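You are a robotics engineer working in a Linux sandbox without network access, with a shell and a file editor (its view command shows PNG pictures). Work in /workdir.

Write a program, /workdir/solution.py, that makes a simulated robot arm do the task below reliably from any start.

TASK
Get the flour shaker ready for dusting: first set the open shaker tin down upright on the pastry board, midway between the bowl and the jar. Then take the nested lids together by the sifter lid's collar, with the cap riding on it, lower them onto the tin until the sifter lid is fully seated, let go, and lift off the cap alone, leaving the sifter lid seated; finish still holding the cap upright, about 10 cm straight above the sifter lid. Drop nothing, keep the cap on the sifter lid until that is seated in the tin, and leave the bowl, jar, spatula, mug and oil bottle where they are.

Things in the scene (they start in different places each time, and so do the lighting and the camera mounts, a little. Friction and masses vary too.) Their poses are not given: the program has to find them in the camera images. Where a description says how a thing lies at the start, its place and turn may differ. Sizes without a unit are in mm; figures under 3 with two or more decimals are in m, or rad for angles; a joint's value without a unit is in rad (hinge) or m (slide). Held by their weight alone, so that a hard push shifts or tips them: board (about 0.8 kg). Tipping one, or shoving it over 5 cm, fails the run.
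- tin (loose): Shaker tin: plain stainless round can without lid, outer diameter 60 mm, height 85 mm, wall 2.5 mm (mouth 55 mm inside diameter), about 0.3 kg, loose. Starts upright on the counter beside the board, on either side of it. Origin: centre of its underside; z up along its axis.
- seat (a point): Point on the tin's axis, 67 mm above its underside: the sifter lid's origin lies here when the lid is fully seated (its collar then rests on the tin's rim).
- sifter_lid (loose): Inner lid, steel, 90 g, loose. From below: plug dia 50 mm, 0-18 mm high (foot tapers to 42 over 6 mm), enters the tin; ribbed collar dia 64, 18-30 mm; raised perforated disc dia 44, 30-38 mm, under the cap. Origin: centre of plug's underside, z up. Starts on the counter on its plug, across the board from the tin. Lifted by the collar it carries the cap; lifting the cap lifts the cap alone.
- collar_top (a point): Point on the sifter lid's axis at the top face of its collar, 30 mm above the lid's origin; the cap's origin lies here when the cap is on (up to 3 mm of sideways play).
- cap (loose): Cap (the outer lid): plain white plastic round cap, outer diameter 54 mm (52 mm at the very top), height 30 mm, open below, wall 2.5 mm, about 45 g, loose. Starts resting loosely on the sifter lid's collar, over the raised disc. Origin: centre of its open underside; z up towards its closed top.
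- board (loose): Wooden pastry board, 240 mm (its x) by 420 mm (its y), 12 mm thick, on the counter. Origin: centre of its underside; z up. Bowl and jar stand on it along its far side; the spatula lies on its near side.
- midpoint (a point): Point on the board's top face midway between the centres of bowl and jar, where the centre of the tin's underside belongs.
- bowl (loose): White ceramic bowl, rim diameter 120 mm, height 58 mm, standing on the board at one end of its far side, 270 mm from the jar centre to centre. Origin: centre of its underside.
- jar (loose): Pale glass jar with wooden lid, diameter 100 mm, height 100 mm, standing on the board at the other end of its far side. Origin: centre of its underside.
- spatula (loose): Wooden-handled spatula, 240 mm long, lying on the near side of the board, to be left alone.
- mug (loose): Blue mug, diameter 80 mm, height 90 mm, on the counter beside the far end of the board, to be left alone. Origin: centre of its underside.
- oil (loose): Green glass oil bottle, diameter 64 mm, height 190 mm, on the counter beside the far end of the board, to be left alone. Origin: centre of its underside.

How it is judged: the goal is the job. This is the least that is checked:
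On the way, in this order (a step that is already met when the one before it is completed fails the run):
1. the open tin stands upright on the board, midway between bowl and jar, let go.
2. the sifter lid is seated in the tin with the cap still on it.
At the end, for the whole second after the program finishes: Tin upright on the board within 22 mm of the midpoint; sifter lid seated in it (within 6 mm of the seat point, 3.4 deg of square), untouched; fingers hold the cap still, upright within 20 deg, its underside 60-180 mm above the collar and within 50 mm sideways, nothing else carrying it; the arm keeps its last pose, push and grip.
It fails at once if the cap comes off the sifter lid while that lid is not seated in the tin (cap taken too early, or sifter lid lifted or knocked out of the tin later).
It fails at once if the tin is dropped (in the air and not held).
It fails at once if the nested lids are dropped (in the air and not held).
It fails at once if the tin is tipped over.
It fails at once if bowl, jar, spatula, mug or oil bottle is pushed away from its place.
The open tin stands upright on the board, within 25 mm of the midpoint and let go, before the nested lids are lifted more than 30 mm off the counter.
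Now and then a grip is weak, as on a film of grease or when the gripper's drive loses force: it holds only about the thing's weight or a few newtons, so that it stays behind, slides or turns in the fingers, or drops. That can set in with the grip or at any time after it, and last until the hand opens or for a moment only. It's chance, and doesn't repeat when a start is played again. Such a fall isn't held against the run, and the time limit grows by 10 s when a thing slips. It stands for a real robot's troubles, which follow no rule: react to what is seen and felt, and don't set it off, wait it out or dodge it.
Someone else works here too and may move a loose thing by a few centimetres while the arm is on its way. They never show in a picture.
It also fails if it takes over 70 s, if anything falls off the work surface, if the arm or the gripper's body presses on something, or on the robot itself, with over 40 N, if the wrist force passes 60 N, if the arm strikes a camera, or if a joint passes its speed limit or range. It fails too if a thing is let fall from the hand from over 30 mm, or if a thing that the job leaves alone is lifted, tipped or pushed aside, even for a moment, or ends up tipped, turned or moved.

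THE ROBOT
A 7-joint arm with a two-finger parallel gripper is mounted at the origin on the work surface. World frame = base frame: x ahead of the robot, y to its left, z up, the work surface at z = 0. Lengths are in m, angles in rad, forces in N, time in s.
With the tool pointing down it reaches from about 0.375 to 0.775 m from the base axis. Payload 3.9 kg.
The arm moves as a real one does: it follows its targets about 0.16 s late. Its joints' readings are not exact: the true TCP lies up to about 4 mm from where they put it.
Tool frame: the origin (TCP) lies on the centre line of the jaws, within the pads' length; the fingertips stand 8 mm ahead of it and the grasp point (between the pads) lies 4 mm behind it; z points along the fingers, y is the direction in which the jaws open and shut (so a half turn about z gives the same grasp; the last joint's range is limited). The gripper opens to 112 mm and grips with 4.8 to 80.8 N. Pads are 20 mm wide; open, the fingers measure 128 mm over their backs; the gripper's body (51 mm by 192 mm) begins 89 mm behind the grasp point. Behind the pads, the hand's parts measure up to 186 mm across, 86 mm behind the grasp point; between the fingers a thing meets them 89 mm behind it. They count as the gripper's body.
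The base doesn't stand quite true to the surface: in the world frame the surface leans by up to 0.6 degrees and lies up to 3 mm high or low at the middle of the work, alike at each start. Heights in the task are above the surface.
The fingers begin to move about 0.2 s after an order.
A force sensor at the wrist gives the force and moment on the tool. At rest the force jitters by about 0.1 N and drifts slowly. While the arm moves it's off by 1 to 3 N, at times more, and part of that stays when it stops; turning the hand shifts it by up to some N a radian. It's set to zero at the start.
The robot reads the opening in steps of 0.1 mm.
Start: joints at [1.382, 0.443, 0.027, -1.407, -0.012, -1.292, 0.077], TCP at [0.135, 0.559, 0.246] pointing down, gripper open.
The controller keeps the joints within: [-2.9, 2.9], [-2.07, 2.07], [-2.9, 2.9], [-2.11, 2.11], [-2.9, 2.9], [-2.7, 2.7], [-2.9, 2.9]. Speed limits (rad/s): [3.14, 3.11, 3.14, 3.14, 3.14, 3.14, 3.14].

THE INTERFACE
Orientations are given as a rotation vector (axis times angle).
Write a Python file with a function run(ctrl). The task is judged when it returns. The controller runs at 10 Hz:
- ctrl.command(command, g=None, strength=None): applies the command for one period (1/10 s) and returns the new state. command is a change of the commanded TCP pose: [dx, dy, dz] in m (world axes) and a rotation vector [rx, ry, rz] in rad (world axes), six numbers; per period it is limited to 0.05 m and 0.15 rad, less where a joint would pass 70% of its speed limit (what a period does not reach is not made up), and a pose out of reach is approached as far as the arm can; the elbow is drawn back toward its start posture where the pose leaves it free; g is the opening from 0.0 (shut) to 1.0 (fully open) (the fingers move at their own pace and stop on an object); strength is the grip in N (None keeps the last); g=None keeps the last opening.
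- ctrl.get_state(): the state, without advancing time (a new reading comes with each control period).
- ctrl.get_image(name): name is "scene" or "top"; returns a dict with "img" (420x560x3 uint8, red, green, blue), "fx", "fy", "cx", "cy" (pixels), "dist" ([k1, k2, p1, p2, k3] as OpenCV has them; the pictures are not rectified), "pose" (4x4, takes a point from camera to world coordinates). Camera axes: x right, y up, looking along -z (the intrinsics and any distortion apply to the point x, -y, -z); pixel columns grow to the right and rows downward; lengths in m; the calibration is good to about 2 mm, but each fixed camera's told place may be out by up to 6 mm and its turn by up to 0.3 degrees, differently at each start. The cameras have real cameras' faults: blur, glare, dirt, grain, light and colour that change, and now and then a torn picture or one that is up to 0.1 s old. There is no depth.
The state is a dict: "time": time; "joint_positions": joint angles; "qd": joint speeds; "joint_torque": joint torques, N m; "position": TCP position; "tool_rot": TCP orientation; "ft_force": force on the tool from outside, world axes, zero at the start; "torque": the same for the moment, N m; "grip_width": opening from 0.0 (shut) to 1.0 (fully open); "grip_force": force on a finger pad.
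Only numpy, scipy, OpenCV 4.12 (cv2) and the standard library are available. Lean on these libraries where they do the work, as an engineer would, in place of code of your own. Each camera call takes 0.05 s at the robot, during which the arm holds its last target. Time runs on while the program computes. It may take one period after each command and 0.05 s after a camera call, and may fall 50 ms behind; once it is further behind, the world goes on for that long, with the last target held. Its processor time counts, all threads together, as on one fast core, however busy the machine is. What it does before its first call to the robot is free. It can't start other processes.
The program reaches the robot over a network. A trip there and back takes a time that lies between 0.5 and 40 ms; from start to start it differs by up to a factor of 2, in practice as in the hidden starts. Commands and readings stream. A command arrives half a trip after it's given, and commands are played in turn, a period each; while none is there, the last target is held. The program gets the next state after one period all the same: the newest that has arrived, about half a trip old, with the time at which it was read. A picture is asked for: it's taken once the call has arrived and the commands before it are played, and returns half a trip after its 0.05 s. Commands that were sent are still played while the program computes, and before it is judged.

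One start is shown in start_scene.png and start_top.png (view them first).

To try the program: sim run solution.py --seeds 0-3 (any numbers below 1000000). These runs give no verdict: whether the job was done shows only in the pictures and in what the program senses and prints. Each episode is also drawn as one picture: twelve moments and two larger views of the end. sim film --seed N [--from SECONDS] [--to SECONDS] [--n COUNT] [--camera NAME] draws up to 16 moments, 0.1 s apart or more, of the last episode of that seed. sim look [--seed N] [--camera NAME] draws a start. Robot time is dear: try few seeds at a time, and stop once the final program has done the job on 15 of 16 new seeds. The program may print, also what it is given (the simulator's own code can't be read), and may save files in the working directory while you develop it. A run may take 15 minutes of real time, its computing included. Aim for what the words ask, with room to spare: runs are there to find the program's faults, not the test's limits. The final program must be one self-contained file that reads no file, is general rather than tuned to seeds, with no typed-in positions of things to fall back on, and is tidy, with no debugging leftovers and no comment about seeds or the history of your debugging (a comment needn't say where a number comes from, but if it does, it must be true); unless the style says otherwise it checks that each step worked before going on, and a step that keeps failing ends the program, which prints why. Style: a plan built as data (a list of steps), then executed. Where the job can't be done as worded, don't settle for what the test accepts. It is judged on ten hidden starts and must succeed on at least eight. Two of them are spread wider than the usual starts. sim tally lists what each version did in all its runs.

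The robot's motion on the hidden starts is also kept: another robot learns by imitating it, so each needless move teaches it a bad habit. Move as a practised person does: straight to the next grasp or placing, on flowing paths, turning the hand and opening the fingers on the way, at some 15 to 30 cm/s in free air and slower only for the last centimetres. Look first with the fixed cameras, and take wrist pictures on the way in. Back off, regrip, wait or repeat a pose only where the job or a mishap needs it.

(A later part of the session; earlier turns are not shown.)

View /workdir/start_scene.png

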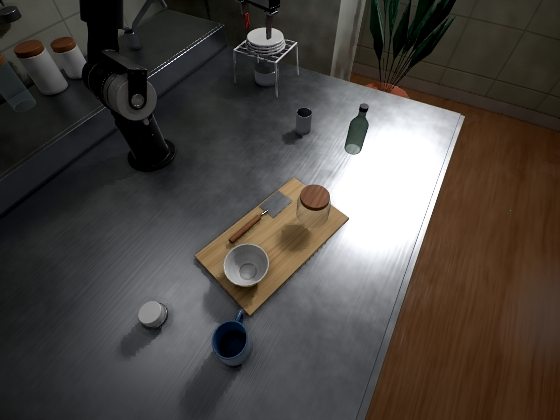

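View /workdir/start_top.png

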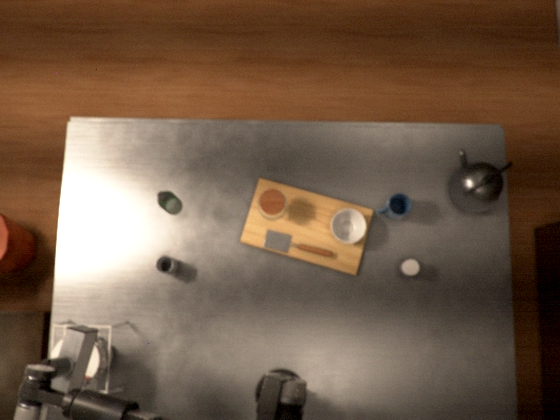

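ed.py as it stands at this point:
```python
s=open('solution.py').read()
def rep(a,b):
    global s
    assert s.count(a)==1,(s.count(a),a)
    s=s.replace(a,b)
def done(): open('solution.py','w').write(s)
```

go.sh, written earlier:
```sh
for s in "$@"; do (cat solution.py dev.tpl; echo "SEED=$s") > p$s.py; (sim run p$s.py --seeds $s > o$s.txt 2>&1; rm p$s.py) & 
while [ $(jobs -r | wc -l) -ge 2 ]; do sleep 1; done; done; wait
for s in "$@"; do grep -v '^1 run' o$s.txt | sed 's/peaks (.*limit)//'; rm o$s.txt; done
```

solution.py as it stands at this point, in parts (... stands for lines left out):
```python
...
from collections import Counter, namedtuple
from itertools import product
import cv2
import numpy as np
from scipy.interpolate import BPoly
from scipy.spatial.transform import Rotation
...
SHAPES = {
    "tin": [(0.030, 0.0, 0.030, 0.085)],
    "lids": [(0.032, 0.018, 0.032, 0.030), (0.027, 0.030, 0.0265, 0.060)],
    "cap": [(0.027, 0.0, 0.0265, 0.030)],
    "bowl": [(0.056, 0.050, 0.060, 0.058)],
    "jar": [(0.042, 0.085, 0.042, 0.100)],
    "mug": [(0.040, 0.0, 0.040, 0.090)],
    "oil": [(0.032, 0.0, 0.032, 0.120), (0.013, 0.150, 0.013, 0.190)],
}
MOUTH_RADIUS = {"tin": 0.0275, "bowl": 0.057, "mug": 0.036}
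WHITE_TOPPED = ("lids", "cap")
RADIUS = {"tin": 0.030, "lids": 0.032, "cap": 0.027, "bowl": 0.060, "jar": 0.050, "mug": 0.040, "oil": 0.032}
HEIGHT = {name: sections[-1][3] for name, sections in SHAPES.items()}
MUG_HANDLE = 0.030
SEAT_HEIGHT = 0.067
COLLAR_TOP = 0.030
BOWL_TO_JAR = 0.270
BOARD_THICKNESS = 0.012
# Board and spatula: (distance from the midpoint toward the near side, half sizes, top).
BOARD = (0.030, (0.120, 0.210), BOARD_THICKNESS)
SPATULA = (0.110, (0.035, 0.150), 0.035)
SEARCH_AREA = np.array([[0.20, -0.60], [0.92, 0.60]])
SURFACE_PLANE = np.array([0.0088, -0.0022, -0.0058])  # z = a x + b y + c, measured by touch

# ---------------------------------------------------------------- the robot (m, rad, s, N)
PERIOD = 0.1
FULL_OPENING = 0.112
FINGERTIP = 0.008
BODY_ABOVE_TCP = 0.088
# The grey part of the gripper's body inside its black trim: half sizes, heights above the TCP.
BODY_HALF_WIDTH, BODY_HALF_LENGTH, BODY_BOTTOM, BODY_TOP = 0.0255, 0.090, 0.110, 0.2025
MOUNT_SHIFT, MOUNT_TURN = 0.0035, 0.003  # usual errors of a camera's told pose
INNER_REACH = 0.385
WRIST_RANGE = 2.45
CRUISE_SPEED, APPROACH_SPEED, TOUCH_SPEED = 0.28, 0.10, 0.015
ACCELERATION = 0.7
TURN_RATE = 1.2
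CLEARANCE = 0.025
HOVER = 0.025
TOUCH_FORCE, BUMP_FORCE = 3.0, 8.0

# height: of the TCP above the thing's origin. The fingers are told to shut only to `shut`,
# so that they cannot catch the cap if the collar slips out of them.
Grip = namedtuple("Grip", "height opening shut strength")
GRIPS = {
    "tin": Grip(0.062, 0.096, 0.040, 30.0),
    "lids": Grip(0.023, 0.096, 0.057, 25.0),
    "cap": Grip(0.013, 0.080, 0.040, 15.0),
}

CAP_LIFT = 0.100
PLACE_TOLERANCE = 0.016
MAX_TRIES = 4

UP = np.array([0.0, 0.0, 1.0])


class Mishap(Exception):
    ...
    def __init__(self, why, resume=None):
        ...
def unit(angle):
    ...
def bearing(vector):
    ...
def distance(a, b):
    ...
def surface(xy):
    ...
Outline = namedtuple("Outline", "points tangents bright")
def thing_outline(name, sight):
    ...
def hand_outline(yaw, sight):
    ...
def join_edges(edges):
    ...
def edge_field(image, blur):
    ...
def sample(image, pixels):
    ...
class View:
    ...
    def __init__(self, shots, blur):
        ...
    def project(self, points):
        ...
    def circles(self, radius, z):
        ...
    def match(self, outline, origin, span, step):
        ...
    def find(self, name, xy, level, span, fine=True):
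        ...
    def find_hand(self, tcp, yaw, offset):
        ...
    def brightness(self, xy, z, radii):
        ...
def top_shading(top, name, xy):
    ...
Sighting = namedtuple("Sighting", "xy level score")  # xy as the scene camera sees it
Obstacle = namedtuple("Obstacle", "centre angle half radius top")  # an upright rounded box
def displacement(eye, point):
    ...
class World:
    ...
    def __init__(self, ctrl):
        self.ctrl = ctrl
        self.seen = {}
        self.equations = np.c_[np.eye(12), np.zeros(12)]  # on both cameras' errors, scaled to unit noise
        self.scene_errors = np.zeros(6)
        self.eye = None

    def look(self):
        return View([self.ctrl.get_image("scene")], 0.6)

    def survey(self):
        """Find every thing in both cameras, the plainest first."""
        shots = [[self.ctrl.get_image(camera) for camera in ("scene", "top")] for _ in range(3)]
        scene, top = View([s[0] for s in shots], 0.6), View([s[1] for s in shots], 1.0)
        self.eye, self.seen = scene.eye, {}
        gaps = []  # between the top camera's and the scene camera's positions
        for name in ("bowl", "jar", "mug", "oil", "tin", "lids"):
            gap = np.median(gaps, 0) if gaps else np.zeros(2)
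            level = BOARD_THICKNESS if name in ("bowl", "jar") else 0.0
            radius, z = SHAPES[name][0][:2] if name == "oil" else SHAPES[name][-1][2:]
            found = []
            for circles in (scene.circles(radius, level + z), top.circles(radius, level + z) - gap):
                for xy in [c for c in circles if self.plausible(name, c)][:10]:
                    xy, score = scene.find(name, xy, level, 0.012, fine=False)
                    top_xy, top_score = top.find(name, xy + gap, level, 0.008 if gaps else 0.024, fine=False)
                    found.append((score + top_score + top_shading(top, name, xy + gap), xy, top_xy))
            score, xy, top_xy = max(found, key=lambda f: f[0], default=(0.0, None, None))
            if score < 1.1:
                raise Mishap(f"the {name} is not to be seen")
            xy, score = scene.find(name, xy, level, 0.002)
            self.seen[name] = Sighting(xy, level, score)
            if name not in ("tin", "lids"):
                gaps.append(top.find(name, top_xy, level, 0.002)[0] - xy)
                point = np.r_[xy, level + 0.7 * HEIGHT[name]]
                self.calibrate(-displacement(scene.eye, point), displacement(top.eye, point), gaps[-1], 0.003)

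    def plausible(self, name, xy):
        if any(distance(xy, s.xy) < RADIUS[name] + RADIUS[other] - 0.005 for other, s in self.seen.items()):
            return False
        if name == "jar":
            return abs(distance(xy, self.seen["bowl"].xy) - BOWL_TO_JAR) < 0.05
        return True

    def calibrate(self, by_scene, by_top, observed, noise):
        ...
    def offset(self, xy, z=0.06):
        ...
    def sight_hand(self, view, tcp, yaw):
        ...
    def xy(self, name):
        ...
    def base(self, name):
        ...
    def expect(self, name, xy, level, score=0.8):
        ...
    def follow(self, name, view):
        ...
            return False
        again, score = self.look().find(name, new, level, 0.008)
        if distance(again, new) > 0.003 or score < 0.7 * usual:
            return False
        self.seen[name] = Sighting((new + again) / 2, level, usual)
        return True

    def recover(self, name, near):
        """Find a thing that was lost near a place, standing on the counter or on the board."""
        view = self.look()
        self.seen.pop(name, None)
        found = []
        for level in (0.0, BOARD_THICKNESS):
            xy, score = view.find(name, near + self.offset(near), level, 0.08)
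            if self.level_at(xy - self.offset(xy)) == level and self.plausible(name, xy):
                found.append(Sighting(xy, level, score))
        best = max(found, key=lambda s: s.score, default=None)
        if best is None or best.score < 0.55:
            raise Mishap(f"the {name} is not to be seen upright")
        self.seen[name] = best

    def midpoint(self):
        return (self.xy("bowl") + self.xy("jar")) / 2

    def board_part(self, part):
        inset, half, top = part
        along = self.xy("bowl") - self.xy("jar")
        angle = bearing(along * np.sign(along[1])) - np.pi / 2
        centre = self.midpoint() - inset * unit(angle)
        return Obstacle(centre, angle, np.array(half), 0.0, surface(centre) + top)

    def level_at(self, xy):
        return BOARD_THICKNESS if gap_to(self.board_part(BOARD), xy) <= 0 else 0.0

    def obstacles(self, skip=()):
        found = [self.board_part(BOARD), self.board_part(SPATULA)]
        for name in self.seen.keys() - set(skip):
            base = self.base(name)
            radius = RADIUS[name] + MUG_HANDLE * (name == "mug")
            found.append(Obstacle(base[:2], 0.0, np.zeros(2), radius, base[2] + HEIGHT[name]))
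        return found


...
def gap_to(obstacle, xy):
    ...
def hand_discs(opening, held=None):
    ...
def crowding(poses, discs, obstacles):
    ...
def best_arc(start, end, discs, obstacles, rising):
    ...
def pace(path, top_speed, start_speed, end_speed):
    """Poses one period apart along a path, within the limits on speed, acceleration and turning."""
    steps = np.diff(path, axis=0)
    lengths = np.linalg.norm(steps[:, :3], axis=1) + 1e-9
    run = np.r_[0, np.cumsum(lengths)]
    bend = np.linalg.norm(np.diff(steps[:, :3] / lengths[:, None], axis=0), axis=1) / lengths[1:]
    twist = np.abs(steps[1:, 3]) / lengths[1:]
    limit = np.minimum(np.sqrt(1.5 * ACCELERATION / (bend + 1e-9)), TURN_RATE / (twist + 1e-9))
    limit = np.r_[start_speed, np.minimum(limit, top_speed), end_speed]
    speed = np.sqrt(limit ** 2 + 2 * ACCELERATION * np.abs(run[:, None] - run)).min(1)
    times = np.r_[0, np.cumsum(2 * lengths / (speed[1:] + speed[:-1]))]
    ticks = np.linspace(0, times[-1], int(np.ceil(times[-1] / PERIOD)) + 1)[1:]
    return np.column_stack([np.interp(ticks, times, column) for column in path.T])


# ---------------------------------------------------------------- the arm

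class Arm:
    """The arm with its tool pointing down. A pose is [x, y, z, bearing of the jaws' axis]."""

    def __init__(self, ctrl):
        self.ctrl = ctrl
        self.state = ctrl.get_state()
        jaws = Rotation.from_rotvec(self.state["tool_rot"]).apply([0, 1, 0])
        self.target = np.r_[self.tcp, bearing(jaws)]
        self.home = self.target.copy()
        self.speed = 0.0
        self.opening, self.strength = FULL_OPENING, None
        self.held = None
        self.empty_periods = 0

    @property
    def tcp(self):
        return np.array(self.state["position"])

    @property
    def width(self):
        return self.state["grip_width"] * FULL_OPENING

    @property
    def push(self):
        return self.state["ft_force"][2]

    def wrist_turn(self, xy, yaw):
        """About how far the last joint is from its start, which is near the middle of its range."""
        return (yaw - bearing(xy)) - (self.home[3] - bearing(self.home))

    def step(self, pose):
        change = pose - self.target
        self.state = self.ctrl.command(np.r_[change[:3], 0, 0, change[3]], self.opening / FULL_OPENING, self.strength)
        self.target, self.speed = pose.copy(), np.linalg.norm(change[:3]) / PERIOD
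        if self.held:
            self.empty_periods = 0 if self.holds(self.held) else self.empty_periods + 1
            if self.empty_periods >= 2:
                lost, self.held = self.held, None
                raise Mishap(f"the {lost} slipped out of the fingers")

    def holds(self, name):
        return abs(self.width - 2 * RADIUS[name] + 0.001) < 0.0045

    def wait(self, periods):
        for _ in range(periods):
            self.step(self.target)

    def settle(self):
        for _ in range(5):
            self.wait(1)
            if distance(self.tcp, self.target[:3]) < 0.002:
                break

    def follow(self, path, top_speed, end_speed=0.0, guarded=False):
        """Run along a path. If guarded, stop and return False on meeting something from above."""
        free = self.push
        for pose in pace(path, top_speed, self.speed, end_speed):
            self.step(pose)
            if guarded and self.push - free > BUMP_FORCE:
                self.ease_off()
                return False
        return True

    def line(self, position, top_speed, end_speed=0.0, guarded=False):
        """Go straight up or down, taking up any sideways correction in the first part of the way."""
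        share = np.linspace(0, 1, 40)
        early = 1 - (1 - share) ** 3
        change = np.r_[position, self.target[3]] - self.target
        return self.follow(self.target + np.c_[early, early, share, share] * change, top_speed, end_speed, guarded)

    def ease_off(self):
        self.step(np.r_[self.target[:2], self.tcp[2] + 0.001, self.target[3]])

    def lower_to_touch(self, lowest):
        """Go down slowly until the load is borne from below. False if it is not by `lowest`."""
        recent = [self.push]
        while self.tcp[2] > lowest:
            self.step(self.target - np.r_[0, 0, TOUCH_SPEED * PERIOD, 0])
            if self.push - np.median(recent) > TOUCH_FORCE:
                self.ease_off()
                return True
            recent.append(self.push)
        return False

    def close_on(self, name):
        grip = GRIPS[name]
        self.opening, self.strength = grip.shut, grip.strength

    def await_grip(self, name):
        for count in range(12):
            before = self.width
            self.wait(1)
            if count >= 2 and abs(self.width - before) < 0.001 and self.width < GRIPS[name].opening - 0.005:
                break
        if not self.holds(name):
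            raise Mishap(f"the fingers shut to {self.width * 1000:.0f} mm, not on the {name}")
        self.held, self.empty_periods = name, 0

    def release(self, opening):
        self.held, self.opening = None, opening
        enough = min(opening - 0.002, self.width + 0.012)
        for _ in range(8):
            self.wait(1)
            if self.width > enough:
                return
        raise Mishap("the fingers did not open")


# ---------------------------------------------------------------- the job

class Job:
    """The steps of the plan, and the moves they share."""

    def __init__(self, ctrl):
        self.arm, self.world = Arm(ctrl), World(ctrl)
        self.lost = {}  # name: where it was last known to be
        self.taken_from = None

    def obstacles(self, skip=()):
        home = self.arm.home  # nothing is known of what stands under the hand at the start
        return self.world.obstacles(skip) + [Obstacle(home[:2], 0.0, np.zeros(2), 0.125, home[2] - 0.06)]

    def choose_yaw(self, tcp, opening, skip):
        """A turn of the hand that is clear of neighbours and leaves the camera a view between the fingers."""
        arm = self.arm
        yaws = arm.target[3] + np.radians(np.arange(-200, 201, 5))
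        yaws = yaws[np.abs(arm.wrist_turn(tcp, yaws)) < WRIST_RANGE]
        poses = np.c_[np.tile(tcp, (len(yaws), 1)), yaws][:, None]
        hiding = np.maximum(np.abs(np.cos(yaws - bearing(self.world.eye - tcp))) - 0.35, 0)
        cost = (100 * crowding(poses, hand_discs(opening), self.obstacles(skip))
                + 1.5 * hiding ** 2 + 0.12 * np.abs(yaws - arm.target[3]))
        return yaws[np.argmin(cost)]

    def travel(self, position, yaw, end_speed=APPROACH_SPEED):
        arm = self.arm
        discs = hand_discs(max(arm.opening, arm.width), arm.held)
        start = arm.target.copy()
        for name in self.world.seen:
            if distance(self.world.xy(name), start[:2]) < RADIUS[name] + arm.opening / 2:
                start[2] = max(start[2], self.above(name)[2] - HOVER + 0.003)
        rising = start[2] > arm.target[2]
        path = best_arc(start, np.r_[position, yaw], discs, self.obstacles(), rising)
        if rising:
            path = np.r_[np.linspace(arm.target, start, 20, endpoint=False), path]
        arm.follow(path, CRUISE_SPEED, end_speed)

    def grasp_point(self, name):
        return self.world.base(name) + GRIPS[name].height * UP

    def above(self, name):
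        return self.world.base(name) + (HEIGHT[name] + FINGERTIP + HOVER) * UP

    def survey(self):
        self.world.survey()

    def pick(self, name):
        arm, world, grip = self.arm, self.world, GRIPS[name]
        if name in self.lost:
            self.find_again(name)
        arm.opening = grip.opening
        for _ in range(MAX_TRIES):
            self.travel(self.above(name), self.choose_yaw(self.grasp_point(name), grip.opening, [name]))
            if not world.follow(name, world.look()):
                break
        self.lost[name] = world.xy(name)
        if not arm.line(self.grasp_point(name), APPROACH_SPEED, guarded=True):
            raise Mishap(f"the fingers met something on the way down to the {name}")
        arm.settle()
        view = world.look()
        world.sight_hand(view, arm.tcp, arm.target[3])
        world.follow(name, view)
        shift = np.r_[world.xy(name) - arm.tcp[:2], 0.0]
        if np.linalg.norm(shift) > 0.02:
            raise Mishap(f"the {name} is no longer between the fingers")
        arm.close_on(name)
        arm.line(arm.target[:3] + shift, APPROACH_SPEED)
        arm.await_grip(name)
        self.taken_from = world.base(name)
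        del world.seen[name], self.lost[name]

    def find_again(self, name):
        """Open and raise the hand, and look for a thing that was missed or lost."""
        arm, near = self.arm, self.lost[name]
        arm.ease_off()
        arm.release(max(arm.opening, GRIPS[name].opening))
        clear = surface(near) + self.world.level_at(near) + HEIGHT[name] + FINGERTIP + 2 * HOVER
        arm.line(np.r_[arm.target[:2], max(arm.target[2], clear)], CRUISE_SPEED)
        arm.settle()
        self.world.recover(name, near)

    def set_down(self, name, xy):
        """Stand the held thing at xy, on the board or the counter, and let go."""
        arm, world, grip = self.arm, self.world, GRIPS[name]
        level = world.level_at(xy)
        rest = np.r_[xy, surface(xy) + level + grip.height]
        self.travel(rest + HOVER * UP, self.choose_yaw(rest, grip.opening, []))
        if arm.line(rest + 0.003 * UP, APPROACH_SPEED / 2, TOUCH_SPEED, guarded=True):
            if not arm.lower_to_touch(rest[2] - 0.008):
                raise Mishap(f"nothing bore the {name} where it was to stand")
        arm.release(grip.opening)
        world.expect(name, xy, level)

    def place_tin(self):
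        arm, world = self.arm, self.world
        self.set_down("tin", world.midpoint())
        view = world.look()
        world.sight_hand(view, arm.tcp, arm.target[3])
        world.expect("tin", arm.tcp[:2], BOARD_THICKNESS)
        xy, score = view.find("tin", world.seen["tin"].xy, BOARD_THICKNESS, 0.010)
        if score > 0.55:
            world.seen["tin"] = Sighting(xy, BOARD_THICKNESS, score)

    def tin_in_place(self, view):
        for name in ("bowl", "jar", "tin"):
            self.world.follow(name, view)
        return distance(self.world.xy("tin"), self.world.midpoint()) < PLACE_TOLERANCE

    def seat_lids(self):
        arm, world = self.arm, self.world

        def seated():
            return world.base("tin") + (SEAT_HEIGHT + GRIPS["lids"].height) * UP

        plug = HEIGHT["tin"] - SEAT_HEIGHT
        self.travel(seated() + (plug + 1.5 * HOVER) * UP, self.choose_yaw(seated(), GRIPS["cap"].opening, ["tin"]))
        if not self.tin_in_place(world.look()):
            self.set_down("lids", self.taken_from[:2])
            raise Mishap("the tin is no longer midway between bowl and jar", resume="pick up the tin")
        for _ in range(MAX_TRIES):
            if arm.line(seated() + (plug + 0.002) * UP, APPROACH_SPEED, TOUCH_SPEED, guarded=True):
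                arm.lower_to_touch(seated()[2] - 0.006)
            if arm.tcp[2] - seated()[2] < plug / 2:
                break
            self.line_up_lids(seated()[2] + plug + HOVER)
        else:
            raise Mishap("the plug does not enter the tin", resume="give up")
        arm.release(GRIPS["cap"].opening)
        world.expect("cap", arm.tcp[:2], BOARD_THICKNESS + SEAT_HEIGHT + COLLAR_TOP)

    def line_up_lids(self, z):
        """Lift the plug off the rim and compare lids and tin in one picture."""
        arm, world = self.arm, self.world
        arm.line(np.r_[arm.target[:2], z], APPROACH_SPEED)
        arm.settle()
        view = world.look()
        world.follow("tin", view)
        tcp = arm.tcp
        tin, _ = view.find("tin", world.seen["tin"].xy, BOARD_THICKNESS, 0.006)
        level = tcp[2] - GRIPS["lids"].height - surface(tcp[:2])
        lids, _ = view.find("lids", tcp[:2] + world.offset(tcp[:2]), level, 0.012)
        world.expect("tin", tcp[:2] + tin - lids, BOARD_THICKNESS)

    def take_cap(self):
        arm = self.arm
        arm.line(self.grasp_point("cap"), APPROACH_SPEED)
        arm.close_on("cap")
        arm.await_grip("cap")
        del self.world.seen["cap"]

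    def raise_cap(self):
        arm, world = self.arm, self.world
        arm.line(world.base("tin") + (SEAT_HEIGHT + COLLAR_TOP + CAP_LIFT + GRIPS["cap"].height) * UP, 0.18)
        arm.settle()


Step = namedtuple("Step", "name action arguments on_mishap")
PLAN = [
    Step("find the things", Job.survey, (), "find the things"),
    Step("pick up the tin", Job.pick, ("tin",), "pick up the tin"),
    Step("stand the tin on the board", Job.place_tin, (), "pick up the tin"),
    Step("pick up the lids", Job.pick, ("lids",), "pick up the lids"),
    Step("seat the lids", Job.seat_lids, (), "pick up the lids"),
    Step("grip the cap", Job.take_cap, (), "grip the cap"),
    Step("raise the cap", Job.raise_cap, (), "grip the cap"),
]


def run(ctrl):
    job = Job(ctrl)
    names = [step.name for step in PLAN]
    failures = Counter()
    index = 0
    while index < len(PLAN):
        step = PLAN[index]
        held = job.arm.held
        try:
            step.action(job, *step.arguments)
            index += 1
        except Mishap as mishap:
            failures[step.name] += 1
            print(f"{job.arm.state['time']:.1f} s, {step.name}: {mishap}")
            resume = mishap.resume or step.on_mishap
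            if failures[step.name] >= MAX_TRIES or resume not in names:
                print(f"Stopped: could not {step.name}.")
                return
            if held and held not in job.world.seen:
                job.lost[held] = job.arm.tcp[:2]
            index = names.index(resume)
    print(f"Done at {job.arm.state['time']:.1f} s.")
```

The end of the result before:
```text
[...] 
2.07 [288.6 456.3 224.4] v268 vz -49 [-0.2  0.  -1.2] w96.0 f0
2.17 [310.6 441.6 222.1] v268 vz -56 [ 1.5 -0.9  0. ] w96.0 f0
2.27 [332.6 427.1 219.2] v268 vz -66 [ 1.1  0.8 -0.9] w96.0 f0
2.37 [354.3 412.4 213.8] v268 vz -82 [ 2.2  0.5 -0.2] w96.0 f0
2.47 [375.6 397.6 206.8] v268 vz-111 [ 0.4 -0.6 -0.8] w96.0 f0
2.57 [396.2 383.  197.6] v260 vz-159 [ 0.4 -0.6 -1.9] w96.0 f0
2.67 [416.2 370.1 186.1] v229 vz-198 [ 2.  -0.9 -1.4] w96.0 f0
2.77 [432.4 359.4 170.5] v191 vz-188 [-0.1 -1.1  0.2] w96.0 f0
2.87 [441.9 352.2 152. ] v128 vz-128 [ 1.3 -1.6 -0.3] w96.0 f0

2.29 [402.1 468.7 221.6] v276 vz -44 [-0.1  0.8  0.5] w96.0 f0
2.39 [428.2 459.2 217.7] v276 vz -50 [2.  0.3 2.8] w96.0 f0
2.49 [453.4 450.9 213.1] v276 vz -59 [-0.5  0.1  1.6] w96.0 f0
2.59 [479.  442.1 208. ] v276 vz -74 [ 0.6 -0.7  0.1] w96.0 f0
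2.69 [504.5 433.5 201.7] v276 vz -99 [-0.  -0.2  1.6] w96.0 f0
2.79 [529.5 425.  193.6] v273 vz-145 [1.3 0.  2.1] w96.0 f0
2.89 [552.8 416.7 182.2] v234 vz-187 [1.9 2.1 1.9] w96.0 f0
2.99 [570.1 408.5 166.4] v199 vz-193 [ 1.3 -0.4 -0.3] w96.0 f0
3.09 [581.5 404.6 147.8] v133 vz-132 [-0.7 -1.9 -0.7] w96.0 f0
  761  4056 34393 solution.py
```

```bash
cd /workdir; python3 - <<'E'
import ed
from ed import *
rep("0.040, 30.0)","0.040, 18.0)");rep("0.057, 25.0)","0.057, 15.0)");rep("0.040, 15.0)","0.040, 12.0)")
rep("CRUISE_SPEED, APPROACH_SPEED, TOUCH_SPEED = 0.28, 0.10, 0.015","CRUISE_SPEED, APPROACH_SPEED, FEEL_SPEED, TOUCH_SPEED = 0.28, 0.10, 0.016, 0.006")
rep("CAP_LIFT =","""# Least outline scores for a thing seen by the scene camera alone, and by both cameras.
CLEARLY_SEEN = {"tin": 0.75, "lids": 0.95, "cap": 0.95}
SEEN_BY_BOTH = 1.1

CAP_LIFT =""")
a=ed.s.index("    def survey(self):\n        \"\"\"Find every"); b=ed.s.index("    def plausible")
ed.s=ed.s[:a]+'''    def look_with_both(self):
        shots = [[self.ctrl.get_image(camera) for camera in ("scene", "top")] for _ in range(3)]
        return View([s[0] for s in shots], 0.6), View([s[1] for s in shots], 1.0)

    def survey(self):
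        """Find every thing in both cameras, the plainest first."""
        scene, top = self.look_with_both()
        self.eye, self.seen, self.gaps = scene.eye, {}, []
        for name in ("bowl", "jar", "mug", "oil", "tin", "lids"):
            level = BOARD_THICKNESS if name in ("bowl", "jar") else 0.0
            score, xy, top_xy = self.search(name, level, scene, top)
            if score < SEEN_BY_BOTH:
                raise Mishap(f"the {name} is not to be seen")
            xy, score = scene.find(name, xy, level, 0.002)
            self.seen[name] = Sighting(xy, level, score)
            if name not in GRIPS:
                self.gaps.append(top.find(name, top_xy, level, 0.002)[0] - xy)
                point = np.r_[xy, level + 0.7 * HEIGHT[name]]
                self.calibrate(-displacement(scene.eye, point), displacement(top.eye, point), self.gaps[-1], 0.003)

    def search(self, name, level, scene, top):
        """The best place for a thing anywhere: its score and its xy in each camera."""
        gap = np.median(self.gaps, 0) if self.gaps else np.zeros(2)
        radius, z = SHAPES[name][0][:2] if name == "oil" else SHAPES[name][-1][2:]
        found = []
        for circles in (scene.circles(radius, level + z), top.circles(radius, level + z) - gap):
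            for xy in [c for c in circles if self.plausible(name, c)][:10]:
                xy, score = scene.find(name, xy, level, 0.012, fine=False)
                top_xy, top_score = top.find(name, xy + gap, level, 0.008 if self.gaps else 0.024, fine=False)
                found.append((score + top_score + top_shading(top, name, xy + gap), xy, top_xy))
        return max(found, key=lambda f: f[0], default=(0.0, None, None))

'''+ed.s[b:]
rep('''        self.seen = {}
        self.equations''','''        self.seen = {}
        self.gaps = []  # from the scene camera's positions to the top camera's
        self.equations''')
a=ed.s.index("    def recover(self"); b=ed.s.index("    def midpoint")
ed.s=ed.s[:a]+'''    def find_near(self, name, near):
        """Look for a lost thing on the tin, or standing near the place where it was lost."""
        view = self.look()
        self.seen.pop(name, None)
        if name in ON_TIN:
            xy, score = view.find(name, self.seen["tin"].xy, ON_TIN[name], 0.008)
            if score > CLEARLY_SEEN[name]:
                self.seen[name] = Sighting(xy, ON_TIN[name], score)
                return True
        found = []
        for level in (0.0, BOARD_THICKNESS):
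            xy, score = view.find(name, near + self.offset(near), level, 0.09)
            if score > CLEARLY_SEEN[name]:
                found.append(Sighting(xy, level, score))
        return self.accept(name, found)

    def find_anywhere(self, name):
        scene, top = self.look_with_both()
        found = []
        for level in (0.0, BOARD_THICKNESS):
            score, xy, _ = self.search(name, level, scene, top)
            if score > 1.3 * SEEN_BY_BOTH:
                xy, score = scene.find(name, xy, level, 0.002)
                found.append(Sighting(xy, level, score))
        return self.accept(name, found)

    def accept(self, name, sightings):
        """Keep the best of the sightings that put the thing on what really lies under it."""
        for sighting in sorted(sightings, key=lambda s: -s.score):
            if self.level_at(sighting.xy - self.offset(sighting.xy)) == sighting.level and self.plausible(name, sighting.xy):
                self.seen[name] = sighting
                return True
        return False

'''+ed.s[b:]
rep("# Board and spatula:","""# Levels of the lids' and the cap's origins once they sit on the tin on the board.
ON_TIN = {"lids": BOARD_THICKNESS + SEAT_HEIGHT, "cap": BOARD_THICKNESS + SEAT_HEIGHT + COLLAR_TOP}
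# Board and spatula:""")
rep('''    def obstacles(self, skip=()):
        found = [self.board_part(BOARD), self.board_part(SPATULA)]
        for name in self.seen.keys() - set(skip):
''','''    def obstacles(self):
        found = [self.board_part(BOARD), self.board_part(SPATULA)]
        for name in self.seen:
''')
a=ed.s.index("    def lower_to_touch"); b=ed.s.index("    def close_on")
ed.s=ed.s[:a]+'''    def lower_to_touch(self, expected):
        """Go down until the load is borne from below, slowest about the height where that is expected."""
        recent = [self.push]
        while self.tcp[2] > expected - 0.007:
            speed = FEEL_SPEED if self.target[2] > expected + 0.001 else TOUCH_SPEED
            self.step(self.target - np.r_[0, 0, speed * PERIOD, 0])
            if self.push - np.median(recent) > TOUCH_FORCE:
                self.ease_off()
                return True
            recent.append(self.push)
        return False

'''+ed.s[b:]
a=ed.s.index("class Job:"); b=ed.s.index("Step = namedtuple")
ed.s=ed.s[:a]+'''class Job:
    """The steps of the plan, and the moves they share."""

    def __init__(self, ctrl):
        self.arm, self.world = Arm(ctrl), World(ctrl)
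        self.lost = {}  # name: where it was last known to be
        self.taken_from = None

    def obstacles(self):
        home = self.arm.home  # nothing is known of what stands under the hand at the start
        return self.world.obstacles() + [Obstacle(home[:2], 0.0, np.zeros(2), 0.125, home[2] - 0.06)]

    def choose_yaw(self, tcp, opening):
        """A turn of the hand that is clear of neighbours and leaves the camera a view between the fingers."""
        arm = self.arm
        yaws = arm.target[3] + np.radians(np.arange(-200, 201, 5))
        yaws = yaws[np.abs(arm.wrist_turn(tcp, yaws)) < WRIST_RANGE]
        poses = np.c_[np.tile(tcp, (len(yaws), 1)), yaws][:, None]
        neighbours = [o for o in self.obstacles() if o.half.any() or distance(o.centre, tcp[:2]) > 0.02]
        hiding = np.maximum(np.abs(np.cos(yaws - bearing(self.world.eye - tcp))) - 0.35, 0)
        cost = (100 * crowding(poses, hand_discs(opening), neighbours)
                + 1.5 * hiding ** 2 + 0.12 * np.abs(yaws - arm.target[3]))
        return yaws[np.argmin(cost)]

    def travel(self, position, yaw, end_speed=APPROACH_SPEED):
        """Move along a clear arc, rising first out of whatever the fingers are around."""
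        arm = self.arm
        start = arm.target.copy()
        for name in self.world.seen:
            if distance(self.world.xy(name), start[:2]) < RADIUS[name] + arm.opening / 2:
                start[2] = max(start[2], self.above(name)[2] - HOVER + 0.003)
        rising = start[2] > arm.target[2]
        discs = hand_discs(max(arm.opening, arm.width), arm.held)
        path = best_arc(start, np.r_[position, yaw], discs, self.obstacles(), rising)
        if rising:
            path = np.r_[np.linspace(arm.target, start, 20, endpoint=False), path]
        arm.follow(path, CRUISE_SPEED, end_speed)

    def grasp_point(self, name):
        return self.world.base(name) + GRIPS[name].height * UP

    def above(self, name):
        return self.world.base(name) + (HEIGHT[name] + FINGERTIP + HOVER) * UP

    def approach(self, name):
        """Bring the open fingers to just above a thing; a short way is gone without rising."""
        arm, above = self.arm, self.above(name)
        yaw = self.choose_yaw(self.grasp_point(name), GRIPS[name].opening)
        near = distance(above[:2], arm.target[:2]) < 0.06 and arm.target[2] > above[2] - HOVER / 2
        if near and abs(yaw - arm.target[3]) < 0.3:
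            arm.line(above - 0.4 * HOVER * UP, APPROACH_SPEED, APPROACH_SPEED / 2)
        else:
            self.travel(above, yaw)

    def survey(self):
        self.world.survey()

    def pick(self, name):
        arm, world = self.arm, self.world
        if name in self.lost:
            self.find_again(name)
        arm.opening = GRIPS[name].opening
        self.approach(name)
        if world.follow(name, world.look()):
            self.approach(name)
        self.lost[name] = world.xy(name)
        if not arm.line(self.grasp_point(name), APPROACH_SPEED, guarded=True):
            raise Mishap(f"the fingers met something on the way down to the {name}")
        arm.settle()
        view = world.look()
        world.sight_hand(view, arm.tcp, arm.target[3])
        world.follow(name, view)
        shift = np.r_[world.xy(name) - arm.tcp[:2], 0.0]
        if np.linalg.norm(shift) > 0.02:
            raise Mishap(f"the {name} is no longer between the fingers")
        arm.close_on(name)
        arm.line(arm.target[:3] + shift, APPROACH_SPEED)
        self.take(name)

    def take(self, name):
        self.lost[name] = self.world.xy(name)
        self.arm.await_grip(name)
        self.taken_from = self.world.xy(name)
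        del self.world.seen[name], self.lost[name]

    def find_again(self, name):
        """Open and raise the hand, and look for a thing that was missed or lost."""
        arm, world, near = self.arm, self.world, self.lost[name]
        arm.ease_off()
        arm.release(max(arm.opening, GRIPS[name].opening))
        on_tin = name in ON_TIN and distance(near, world.xy("tin")) < 0.06
        level = ON_TIN[name] if on_tin else world.level_at(near)
        clear = surface(near) + level + HEIGHT[name] + FINGERTIP + HOVER
        arm.line(np.r_[arm.target[:2], max(arm.target[2], clear)], CRUISE_SPEED)
        arm.settle()
        if not world.find_near(name, near):
            if distance(arm.target, arm.home) > 0.01:
                self.travel(arm.home[:3], arm.home[3], end_speed=0.0)
                arm.settle()
            if not (world.find_anywhere(name) or world.find_near(name, near)):
                raise Mishap(f"the {name} is not to be seen standing upright")
        del self.lost[name]
        if name == "lids" and world.seen[name].level == ON_TIN[name]:
            world.expect("cap", world.xy(name), ON_TIN["cap"])
            self.lost["cap"] = world.xy(name)
            raise Mishap("the lids have slid into their seat", resume="grip the cap")

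    def set_down(self, name, xy):
        """Stand the held thing at xy, on the board or the counter, and let go."""
        arm, world, grip = self.arm, self.world, GRIPS[name]
        level = world.level_at(xy)
        rest = np.r_[xy, surface(xy) + level + grip.height]
        self.travel(rest + HOVER * UP, self.choose_yaw(rest, grip.opening))
        if arm.line(rest + 0.002 * UP, APPROACH_SPEED / 2, FEEL_SPEED, guarded=True):
            if not arm.lower_to_touch(rest[2]):
                raise Mishap(f"nothing bore the {name} where it was to stand")
        arm.release(grip.opening)
        world.expect(name, xy, level)

    def place_tin(self):
        arm, world = self.arm, self.world
        self.set_down("tin", world.midpoint())
        view = world.look()
        world.sight_hand(view, arm.tcp, arm.target[3])
        world.expect("tin", arm.tcp[:2], BOARD_THICKNESS)
        xy, score = view.find("tin", world.seen["tin"].xy, BOARD_THICKNESS, 0.010)
        if score > 0.55:
            world.seen["tin"] = Sighting(xy, BOARD_THICKNESS, score)

    def tin_in_place(self, view):
        for name in ("bowl", "jar", "tin"):
            self.world.follow(name, view)
        return distance(self.world.xy("tin"), self.world.midpoint()) < PLACE_TOLERANCE

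    def seat_lids(self):
        arm, world = self.arm, self.world

        def seated():
            return world.base("tin") + (SEAT_HEIGHT + GRIPS["lids"].height) * UP

        plug = HEIGHT["tin"] - SEAT_HEIGHT
        self.travel(seated() + (plug + 1.5 * HOVER) * UP, self.choose_yaw(seated(), GRIPS["cap"].opening))
        if not self.tin_in_place(world.look()):
            self.set_down("lids", self.taken_from)
            raise Mishap("the tin is no longer midway between bowl and jar", resume="pick up the tin")
        for _ in range(MAX_TRIES):
            if arm.line(seated() + (plug + 0.003) * UP, APPROACH_SPEED, FEEL_SPEED, guarded=True):
                arm.lower_to_touch(seated()[2])
            if arm.tcp[2] - seated()[2] < 0.6 * plug:
                break
            self.line_up_lids(seated()[2] + plug + HOVER)
        else:
            raise Mishap("the plug does not enter the tin", resume="give up")
        arm.release(GRIPS["cap"].opening)
        world.expect("lids", arm.tcp[:2], ON_TIN["lids"])
        world.expect("cap", arm.tcp[:2], ON_TIN["cap"])

    def line_up_lids(self, z):
        """Lift the plug off the rim and compare lids and tin in one picture."""
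        arm, world = self.arm, self.world
        arm.line(np.r_[arm.target[:2], z], APPROACH_SPEED)
        arm.settle()
        view = world.look()
        world.follow("tin", view)
        tcp = arm.tcp
        tin, _ = view.find("tin", world.seen["tin"].xy, BOARD_THICKNESS, 0.006)
        level = tcp[2] - GRIPS["lids"].height - surface(tcp[:2])
        lids, _ = view.find("lids", tcp[:2] + world.offset(tcp[:2]), level, 0.012)
        world.expect("tin", tcp[:2] + tin - lids, BOARD_THICKNESS)

    def grip_cap(self):
        if "cap" in self.lost:
            self.pick("cap")
        else:
            self.arm.line(self.grasp_point("cap"), APPROACH_SPEED)
            self.arm.close_on("cap")
            self.take("cap")

    def raise_cap(self):
        arm, world = self.arm, self.world
        goal = world.base("lids") + (COLLAR_TOP + CAP_LIFT + GRIPS["cap"].height) * UP
        if distance(goal[:2], arm.target[:2]) < 0.01:
            arm.line(np.r_[arm.target[:2], goal[2]], 0.18)
        else:
            self.travel(goal, arm.target[3], end_speed=0.0)
        arm.settle()


'''+ed.s[b:]
rep("Job.take_cap","Job.grip_cap")
done()
s=open('dev.tpl').read().replace("    try: _run","    wrap(Arm,'step',lambda s,r,p:s.held and s.state['grip_force']<.6*s.strength and ev('weak',s.held,round(s.state['grip_force'],1),round(s.width*1e3,1),s.tcp*1e3,s.state['ft_force']))\n    wrap(World,'find_near',lambda s,r,n,p:ev('near',r,s.seen.get(n)))\n    try: _run")
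open('dev.tpl','w').write(s)
E
bash go.sh 14 15 16 17 18 19 21 22 23 24
```

```text
seed 14: ran (23.35 s, 0.44 s of it while the program computed)
  : {'wrist_N': 20.05, 'joint_speed': 0.43}
  printed:
      [0.9] {'tin': [0.55, -0.39], 'lids': [0.52, 0.42]} [0.57, -0.11]
      [6.2] hand [-4.6  3.3] pred [-1.6  0.3] 1.48
      [6.9] grip tin 58.6 [ 548.6 -395.1   61.2] yaw -79 q7 -0.8
      [10.1] touch True -0.6 [ 573.4 -107.8   72.8] [-3.2  1.5 14.3]
      [10.5] hand [-5.2  4.2] pred [-4.1  3.8] 1.59
      [14.2] hand [-5.4  7.3] pred [-5.4  6.9] 1.64
      [14.9] grip lids 63.6 [523.3 418.1  21.1] yaw -139 q7 1.6
      [19.5] touch True 0.5 [ 572.9 -107.7  102. ] [-1.9  1.9  9.5]
      [20.9] grip cap 54.3 [ 573.1 -107.2  121.9] yaw -139 q7 0.7
    Done at 22.0 s.
seed 14 drawn, picture: /workdir/pics/film_43_14.png
seed 15: ran (20.96 s, 0.47 s of it while the program computed)
  : {'wrist_N': 27.14, 'joint_speed': 0.48}
  printed:
      [0.9] {'tin': [0.39, 0.24], 'lids': [0.6, -0.33]} [0.61, 0.13]
      [4.0] hand [-0.3 -5.4] pred [ 1.2 -0.5] 2.34
      [4.7] grip tin 60.3 [394.4 239.5  59.3] yaw 61 q7 -2.1
      [7.2] touch True 0.0 [612.9 138.1  73.3] [-4.4 -0.1 17.1]
      [7.7] hand [-1.1 -4.9] pred [-0.7 -4.5] 2.03
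      [11.7] hand [-4.9 -1.1] pred [-1.1 -3.3] 1.73
      [12.4] grip lids 63.6 [ 601.5 -330.5   24.2] yaw -109 q7 -0.2
      [17.1] touch True -1.0 [614.2 138.2 100.3] [-1.9 -0.1 11. ]
      [18.5] grip cap 53.5 [614.2 138.4 121.8] yaw -144 q7 1.2
    Done at 19.6 s.
seed 15 drawn, picture: /workdir/pics/film_42_15.png
seed 16: ran (21.62 s, 0.46 s of it while the program computed)
  : {'wrist_N': 18.24, 'joint_speed': 0.24}; upsets: ['tin was moved 20 mm at 2.0 s']
  printed:
      [0.9] {'tin': [0.42, 0.41], 'lids': [0.48, -0.43]} [0.67, -0.05]
      [2.8] MOVED tin [442.7 407.4]
      [4.0] hand [ 4.5 -5.7] pred [ 3.  -0.1] 2.06
      [4.7] grip tin 58.7 [442.4 411.   59.2] yaw 1 q7 -0.8
      [8.3] touch True -0.0 [666.3 -42.4  74.1] [-2.7  1.4 12.6]
      [8.8] hand [ 1.2 -1.1] pred [ 3.1 -1.8] 1.72
      [12.2] hand [1.5 3.8] pred [3.  0.8] 1.61
      [12.9] grip lids 63.6 [ 479.2 -428.    20.4] yaw -74 q7 -1.0
      [17.7] touch True -2.1 [666.7 -46.8 100.1] [-0.5  0.9  7.6]
      [19.1] grip cap 53.3 [666.3 -46.2 122.5] yaw -9 q7 -1.4
    Done at 20.2 s.
seed 16 drawn, picture: /workdir/pics/film_44_16.png
seed 17: ran (20.46 s, 0.44 s of it while the program computed)
  : {'wrist_N': 30.41, 'joint_speed': 0.36}
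  printed:
      [0.9] {'tin': [0.35, 0.28], 'lids': [0.51, -0.34]} [0.6, 0.01]
      [3.8] hand [ 2.2 -3.7] pred [ 4.8 -4.1] 2.0
      [4.5] grip tin 60.2 [356.1 283.1  58.8] yaw 6 q7 -1.0
      [7.6] touch True -0.3 [602.3  11.1  73.1] [-4.8  2.3 19.1]
      [8.1] hand [ 1.  -0.9] pred [ 1.7 -2.4] 1.56
      [11.4] hand [-0.8  0.5] pred [ 1.8 -0.6] 1.71
      [12.1] grip lids 63.6 [ 508.8 -345.3   22.3] yaw -89 q7 -0.7
      [16.6] touch True -1.2 [604.7  11.1 100.3] [-1.3  0.8  9.6]
      [17.9] grip cap 54.3 [604.6  11.2 122. ] yaw -139 q7 0.9
    Done at 19.1 s.
seed 17 drawn, picture: /workdir/pics/film_45_17.png
seed 18: ran (30.49 s, 0.43 s of it while the program computed)
  : {'wrist_N': 17.83, 'joint_speed': 0.36}; upsets: ['tin was moved 35 mm at 2.6 s']
  printed:
      [1.0] {'tin': [0.53, 0.4], 'lids': [0.41, -0.44]} [0.54, 0.07]
      [3.1] MOVED tin [564.8 417.7]
      [4.5] hand [ 5.4 -3.4] pred [0.9 2.6] 2.04
      [5.2] grip tin 59.3 [561.5 421.9  60. ] yaw -4 q7 -0.8
      [5.7] weak tin 0.0 55.2 [555.9 419.5  91.5] [ 3.7 -1.4 -1.1]
      [5.8] weak tin 0.0 41.9 [553.8 416.8 116.1] [0.  1.8 1. ]
    5.9 s, stand the tin on the board: the tin slipped out of the fingers
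      [6.8] near True Sighting(xy=array([0.6, 0.4]), level=0.0, score=0.8572269678115845)
      [8.7] hand [ 5.3 -3.4] pred [ 4.9 -3. ] 2.05
      [9.4] grip tin 58.5 [553.5 423.   60.3] yaw -3 q7 -0.8
      [9.9] weak tin 0.0 55.6 [550.7 416.9  91.1] [ 2.6 -0.   0.4]
      [10.0] weak tin 0.0 42.0 [549.7 412.8 115.7] [2.1 1.2 0.6]
    10.1 s, stand the tin on the board: the tin slipped out of the fingers
      [11.0] near True Sighting(xy=array([0.6, 0.4]), level=0.0, score=0.8212275505065918)
      [12.8] hand [ 5.5 -3.6] pred [ 5.1 -3.2] 2.05
      [13.5] grip tin 58.5 [550.2 420.4  60.7] yaw -2 q7 -0.8
      [16.5] touch True 0.7 [532.4  73.3  73.5] [-0.7 -2.   7.9]
      [17.0] hand [ 2.7 -1.7] pred [ 4.6 -2.4] 2.02
      [20.8] hand [2.5 2.5] pred [ 2.5 -0.9] 1.88
      [21.5] grip lids 63.6 [ 411.1 -439.6   20.2] yaw -72 q7 -1.2
      [26.6] touch True -1.9 [535.2  72.   98.9] [-1.5  0.5 12.7]
      [28.0] grip cap 54.5 [535.2  72.2 121.2] yaw -132 q7 0.9
    Done at 29.1 s.
seed 18 drawn, picture: /workdir/pics/film_46_18.png
seed 19: ran (38.62 s, 0.64 s of it while the program computed)
  : {'wrist_N': 24.29, 'joint_speed': 0.39}
  printed:
      [1.0] {'tin': [0.3, -0.33], 'lids': [0.34, 0.38]} [0.51, 0.1]
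      [6.1] hand [-5.5  3. ] pred [-3.6 -0.8] 2.46
      [6.8] grip tin 59.9 [ 302.6 -332.8   59.5] yaw -84 q7 -1.1
      [7.3] weak tin 0.0 54.1 [ 302.8 -331.1   92.2] [ 1.4 -1.8 -2.8]
    7.4 s, stand the tin on the board: the tin slipped out of the fingers
      [8.2] near True Sighting(xy=array([ 0.3, -0.3]), level=0.0, score=0.7510396838188171)
      [9.4] hand [-5.3  3.2] pred [-5.3  2.4] 2.54
      [10.2] grip tin 58.5 [ 302.7 -329.7   59.9] yaw -85 q7 -1.0
      [10.7] weak tin 0.0 54.6 [ 301.8 -328.3   91.2] [-0.5 -1.5  0.5]
      [10.8] weak tin 0.0 41.9 [ 303.4 -326.6  114.1] [ 0.6  0.6 -1.6]
    10.8 s, stand the tin on the board: the tin slipped out of the fingers
      [11.6] near False None
      [21.8] hand [-5.7  2.8] pred [-5.3  2.8] 2.53
      [22.5] grip tin 58.5 [ 301.5 -325.6   59.5] yaw -84 q7 -1.1
      [26.4] touch True -0.1 [515.   99.7  72.4] [-3.  -0.6  9.9]
      [26.9] hand [-6.3  0.6] pred [-4.  4.] 1.81
      [29.9] hand [-5.5  0.3] pred [-5.5  2.2] 2.07
      [30.6] grip lids 63.6 [343.7 380.8  19.5] yaw -134 q7 1.7
      [34.7] touch True 0.0 [514.5 102.9 100.5] [-2.8 -0.2 12.8]
      [36.1] grip cap 53.3 [514.7 103.5 120.8] yaw -134 q7 1.0
    Done at 37.2 s.
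seed 19 drawn, picture: /workdir/pics/film_47_19.png
seed 21: ran (23.74 s, 0.45 s of it while the program computed)
  : {'wrist_N': 19.29, 'joint_speed': 0.39}
  printed:
      [0.9] {'tin': [0.5, -0.37], 'lids': [0.46, 0.49]} [0.58, 0.03]
      [6.0] hand [-3.2 -0.8] pred [-3.6 -1.2] 1.62
      [6.7] grip tin 58.5 [ 500.6 -372.3   61.1] yaw -84 q7 -0.8
      [10.5] touch True -0.6 [580.5  33.2  72.6] [-3.4  0.1 14.6]
      [11.0] hand [-3.1  1.7] pred [-3.5  0.2] 1.43
      [14.5] hand [-2.4  6.1] pred [-4.3  3.1] 1.49
      [15.2] grip lids 63.6 [456.9 484.2  18.4] yaw -144 q7 1.8
      [19.9] touch True -1.5 [580.3  38.7  99.8] [-0.8 -0.6  5.7]
      [21.3] grip cap 54.2 [580.5  39.4 121.5] yaw -149 q7 1.2
    Done at 22.4 s.
seed 21 drawn, picture: /workdir/pics/film_48_21.png
seed 22: ran (22.05 s, 0.43 s of it while the program computed)
  : {'wrist_N': 13.06, 'joint_speed': 0.29}
  printed:
      [0.9] {'tin': [0.47, -0.25], 'lids': [0.41, 0.43]} [0.66, 0.1]
      [5.5] hand [-6.3  2.2] pred [ 0.4 -0. ] 1.7
      [6.2] grip tin 59.6 [ 475.7 -248.7   60.9] yaw 21 q7 -2.4
      [9.4] touch True -0.2 [666.3 100.5  73.6] [-0.7 -0.6  6.2]
      [9.9] hand [-6.4 -2.5] pred [-4.9  1.6] 1.55
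      [13.2] hand [-4.3 -2.9] pred [-5.1 -2.1] 1.51
      [13.9] grip lids 63.6 [410.7 429.7  20.3] yaw 21 q7 -1.0
      [18.2] touch True 0.6 [668.2  99.8 102.4] [-1.2  0.4  8.1]
      [19.6] grip cap 54.5 [668.3 100.5 122.2] yaw 21 q7 -1.7
    Done at 20.7 s.
seed 22 drawn, picture: /workdir/pics/film_49_22.png
seed 23: ran (20.93 s, 0.45 s of it while the program computed)
  : {'wrist_N': 27.05, 'joint_speed': 0.42}; upsets: ['tin was moved 27 mm at 2.2 s']
  printed:
      [0.9] {'tin': [0.56, 0.4], 'lids': [0.44, -0.37]} [0.6, -0.1]
      [3.2] MOVED tin [583.5 418.9]
      [4.4] hand [-2.5 -0.4] pred [-2.5  4.1] 1.73
      [5.1] grip tin 60.3 [582.6 423.8  60.5] yaw 41 q7 -1.5
      [8.8] touch True 0.2 [602.8 -94.6  73.9] [-2.7  2.6  9.1]
      [9.3] hand [-4.9 -1.1] pred [-1.5 -0.7] 1.6
      [12.9] hand [-4.4 -0.3] pred [-3.7 -1.4] 1.78
      [13.6] grip lids 63.6 [ 440.1 -367.8   22. ] yaw -84 q7 -0.9
      [17.1] touch True 5.3 [603.6 -96.3 107. ] [-6.1  2.1 25.3]
      [18.4] grip cap 53.9 [603.1 -95.9 122.3] yaw -139 q7 0.7
    Done at 19.5 s.
seed 23 drawn, picture: /workdir/pics/film_50_23.png
seed 24: ran (22.32 s, 0.46 s of it while the program computed)
  : {'wrist_N': 18.28, 'joint_speed': 0.24}; upsets: ['tin was moved 35 mm at 2.3 s']
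  printed:
      [0.9] {'tin': [0.44, 0.28], 'lids': [0.36, -0.43]} [0.69, -0.05]
      [3.1] MOVED tin [405.2 262.1]
      [4.5] hand [ 1.  -5.2] pred [ 3.6 -5.9] 1.72
      [5.2] grip tin 60.4 [407.3 261.6  59.2] yaw 1 q7 -1.0
      [8.5] touch True -0.3 [692.8 -50.6  74.1] [-2.1  1.8 11.1]
      [9.0] hand [-1.8 -0.8] pred [ 0.1 -3.4] 1.33
      [12.6] hand [0.1 3.2] pred [ 0.5 -0.2] 1.75
      [13.3] grip lids 63.6 [ 358.4 -432.4   19.9] yaw -69 q7 -1.3
      [18.1] touch True -1.5 [694.4 -53.  101. ] [-0.9  0.9  6. ]
      [19.5] grip cap 52.6 [693.6 -52.5 122.7] yaw -9 q7 -1.4
    Done at 20.9 s.
seed 24 drawn, picture: /workdir/pics/film_51_24.png
```

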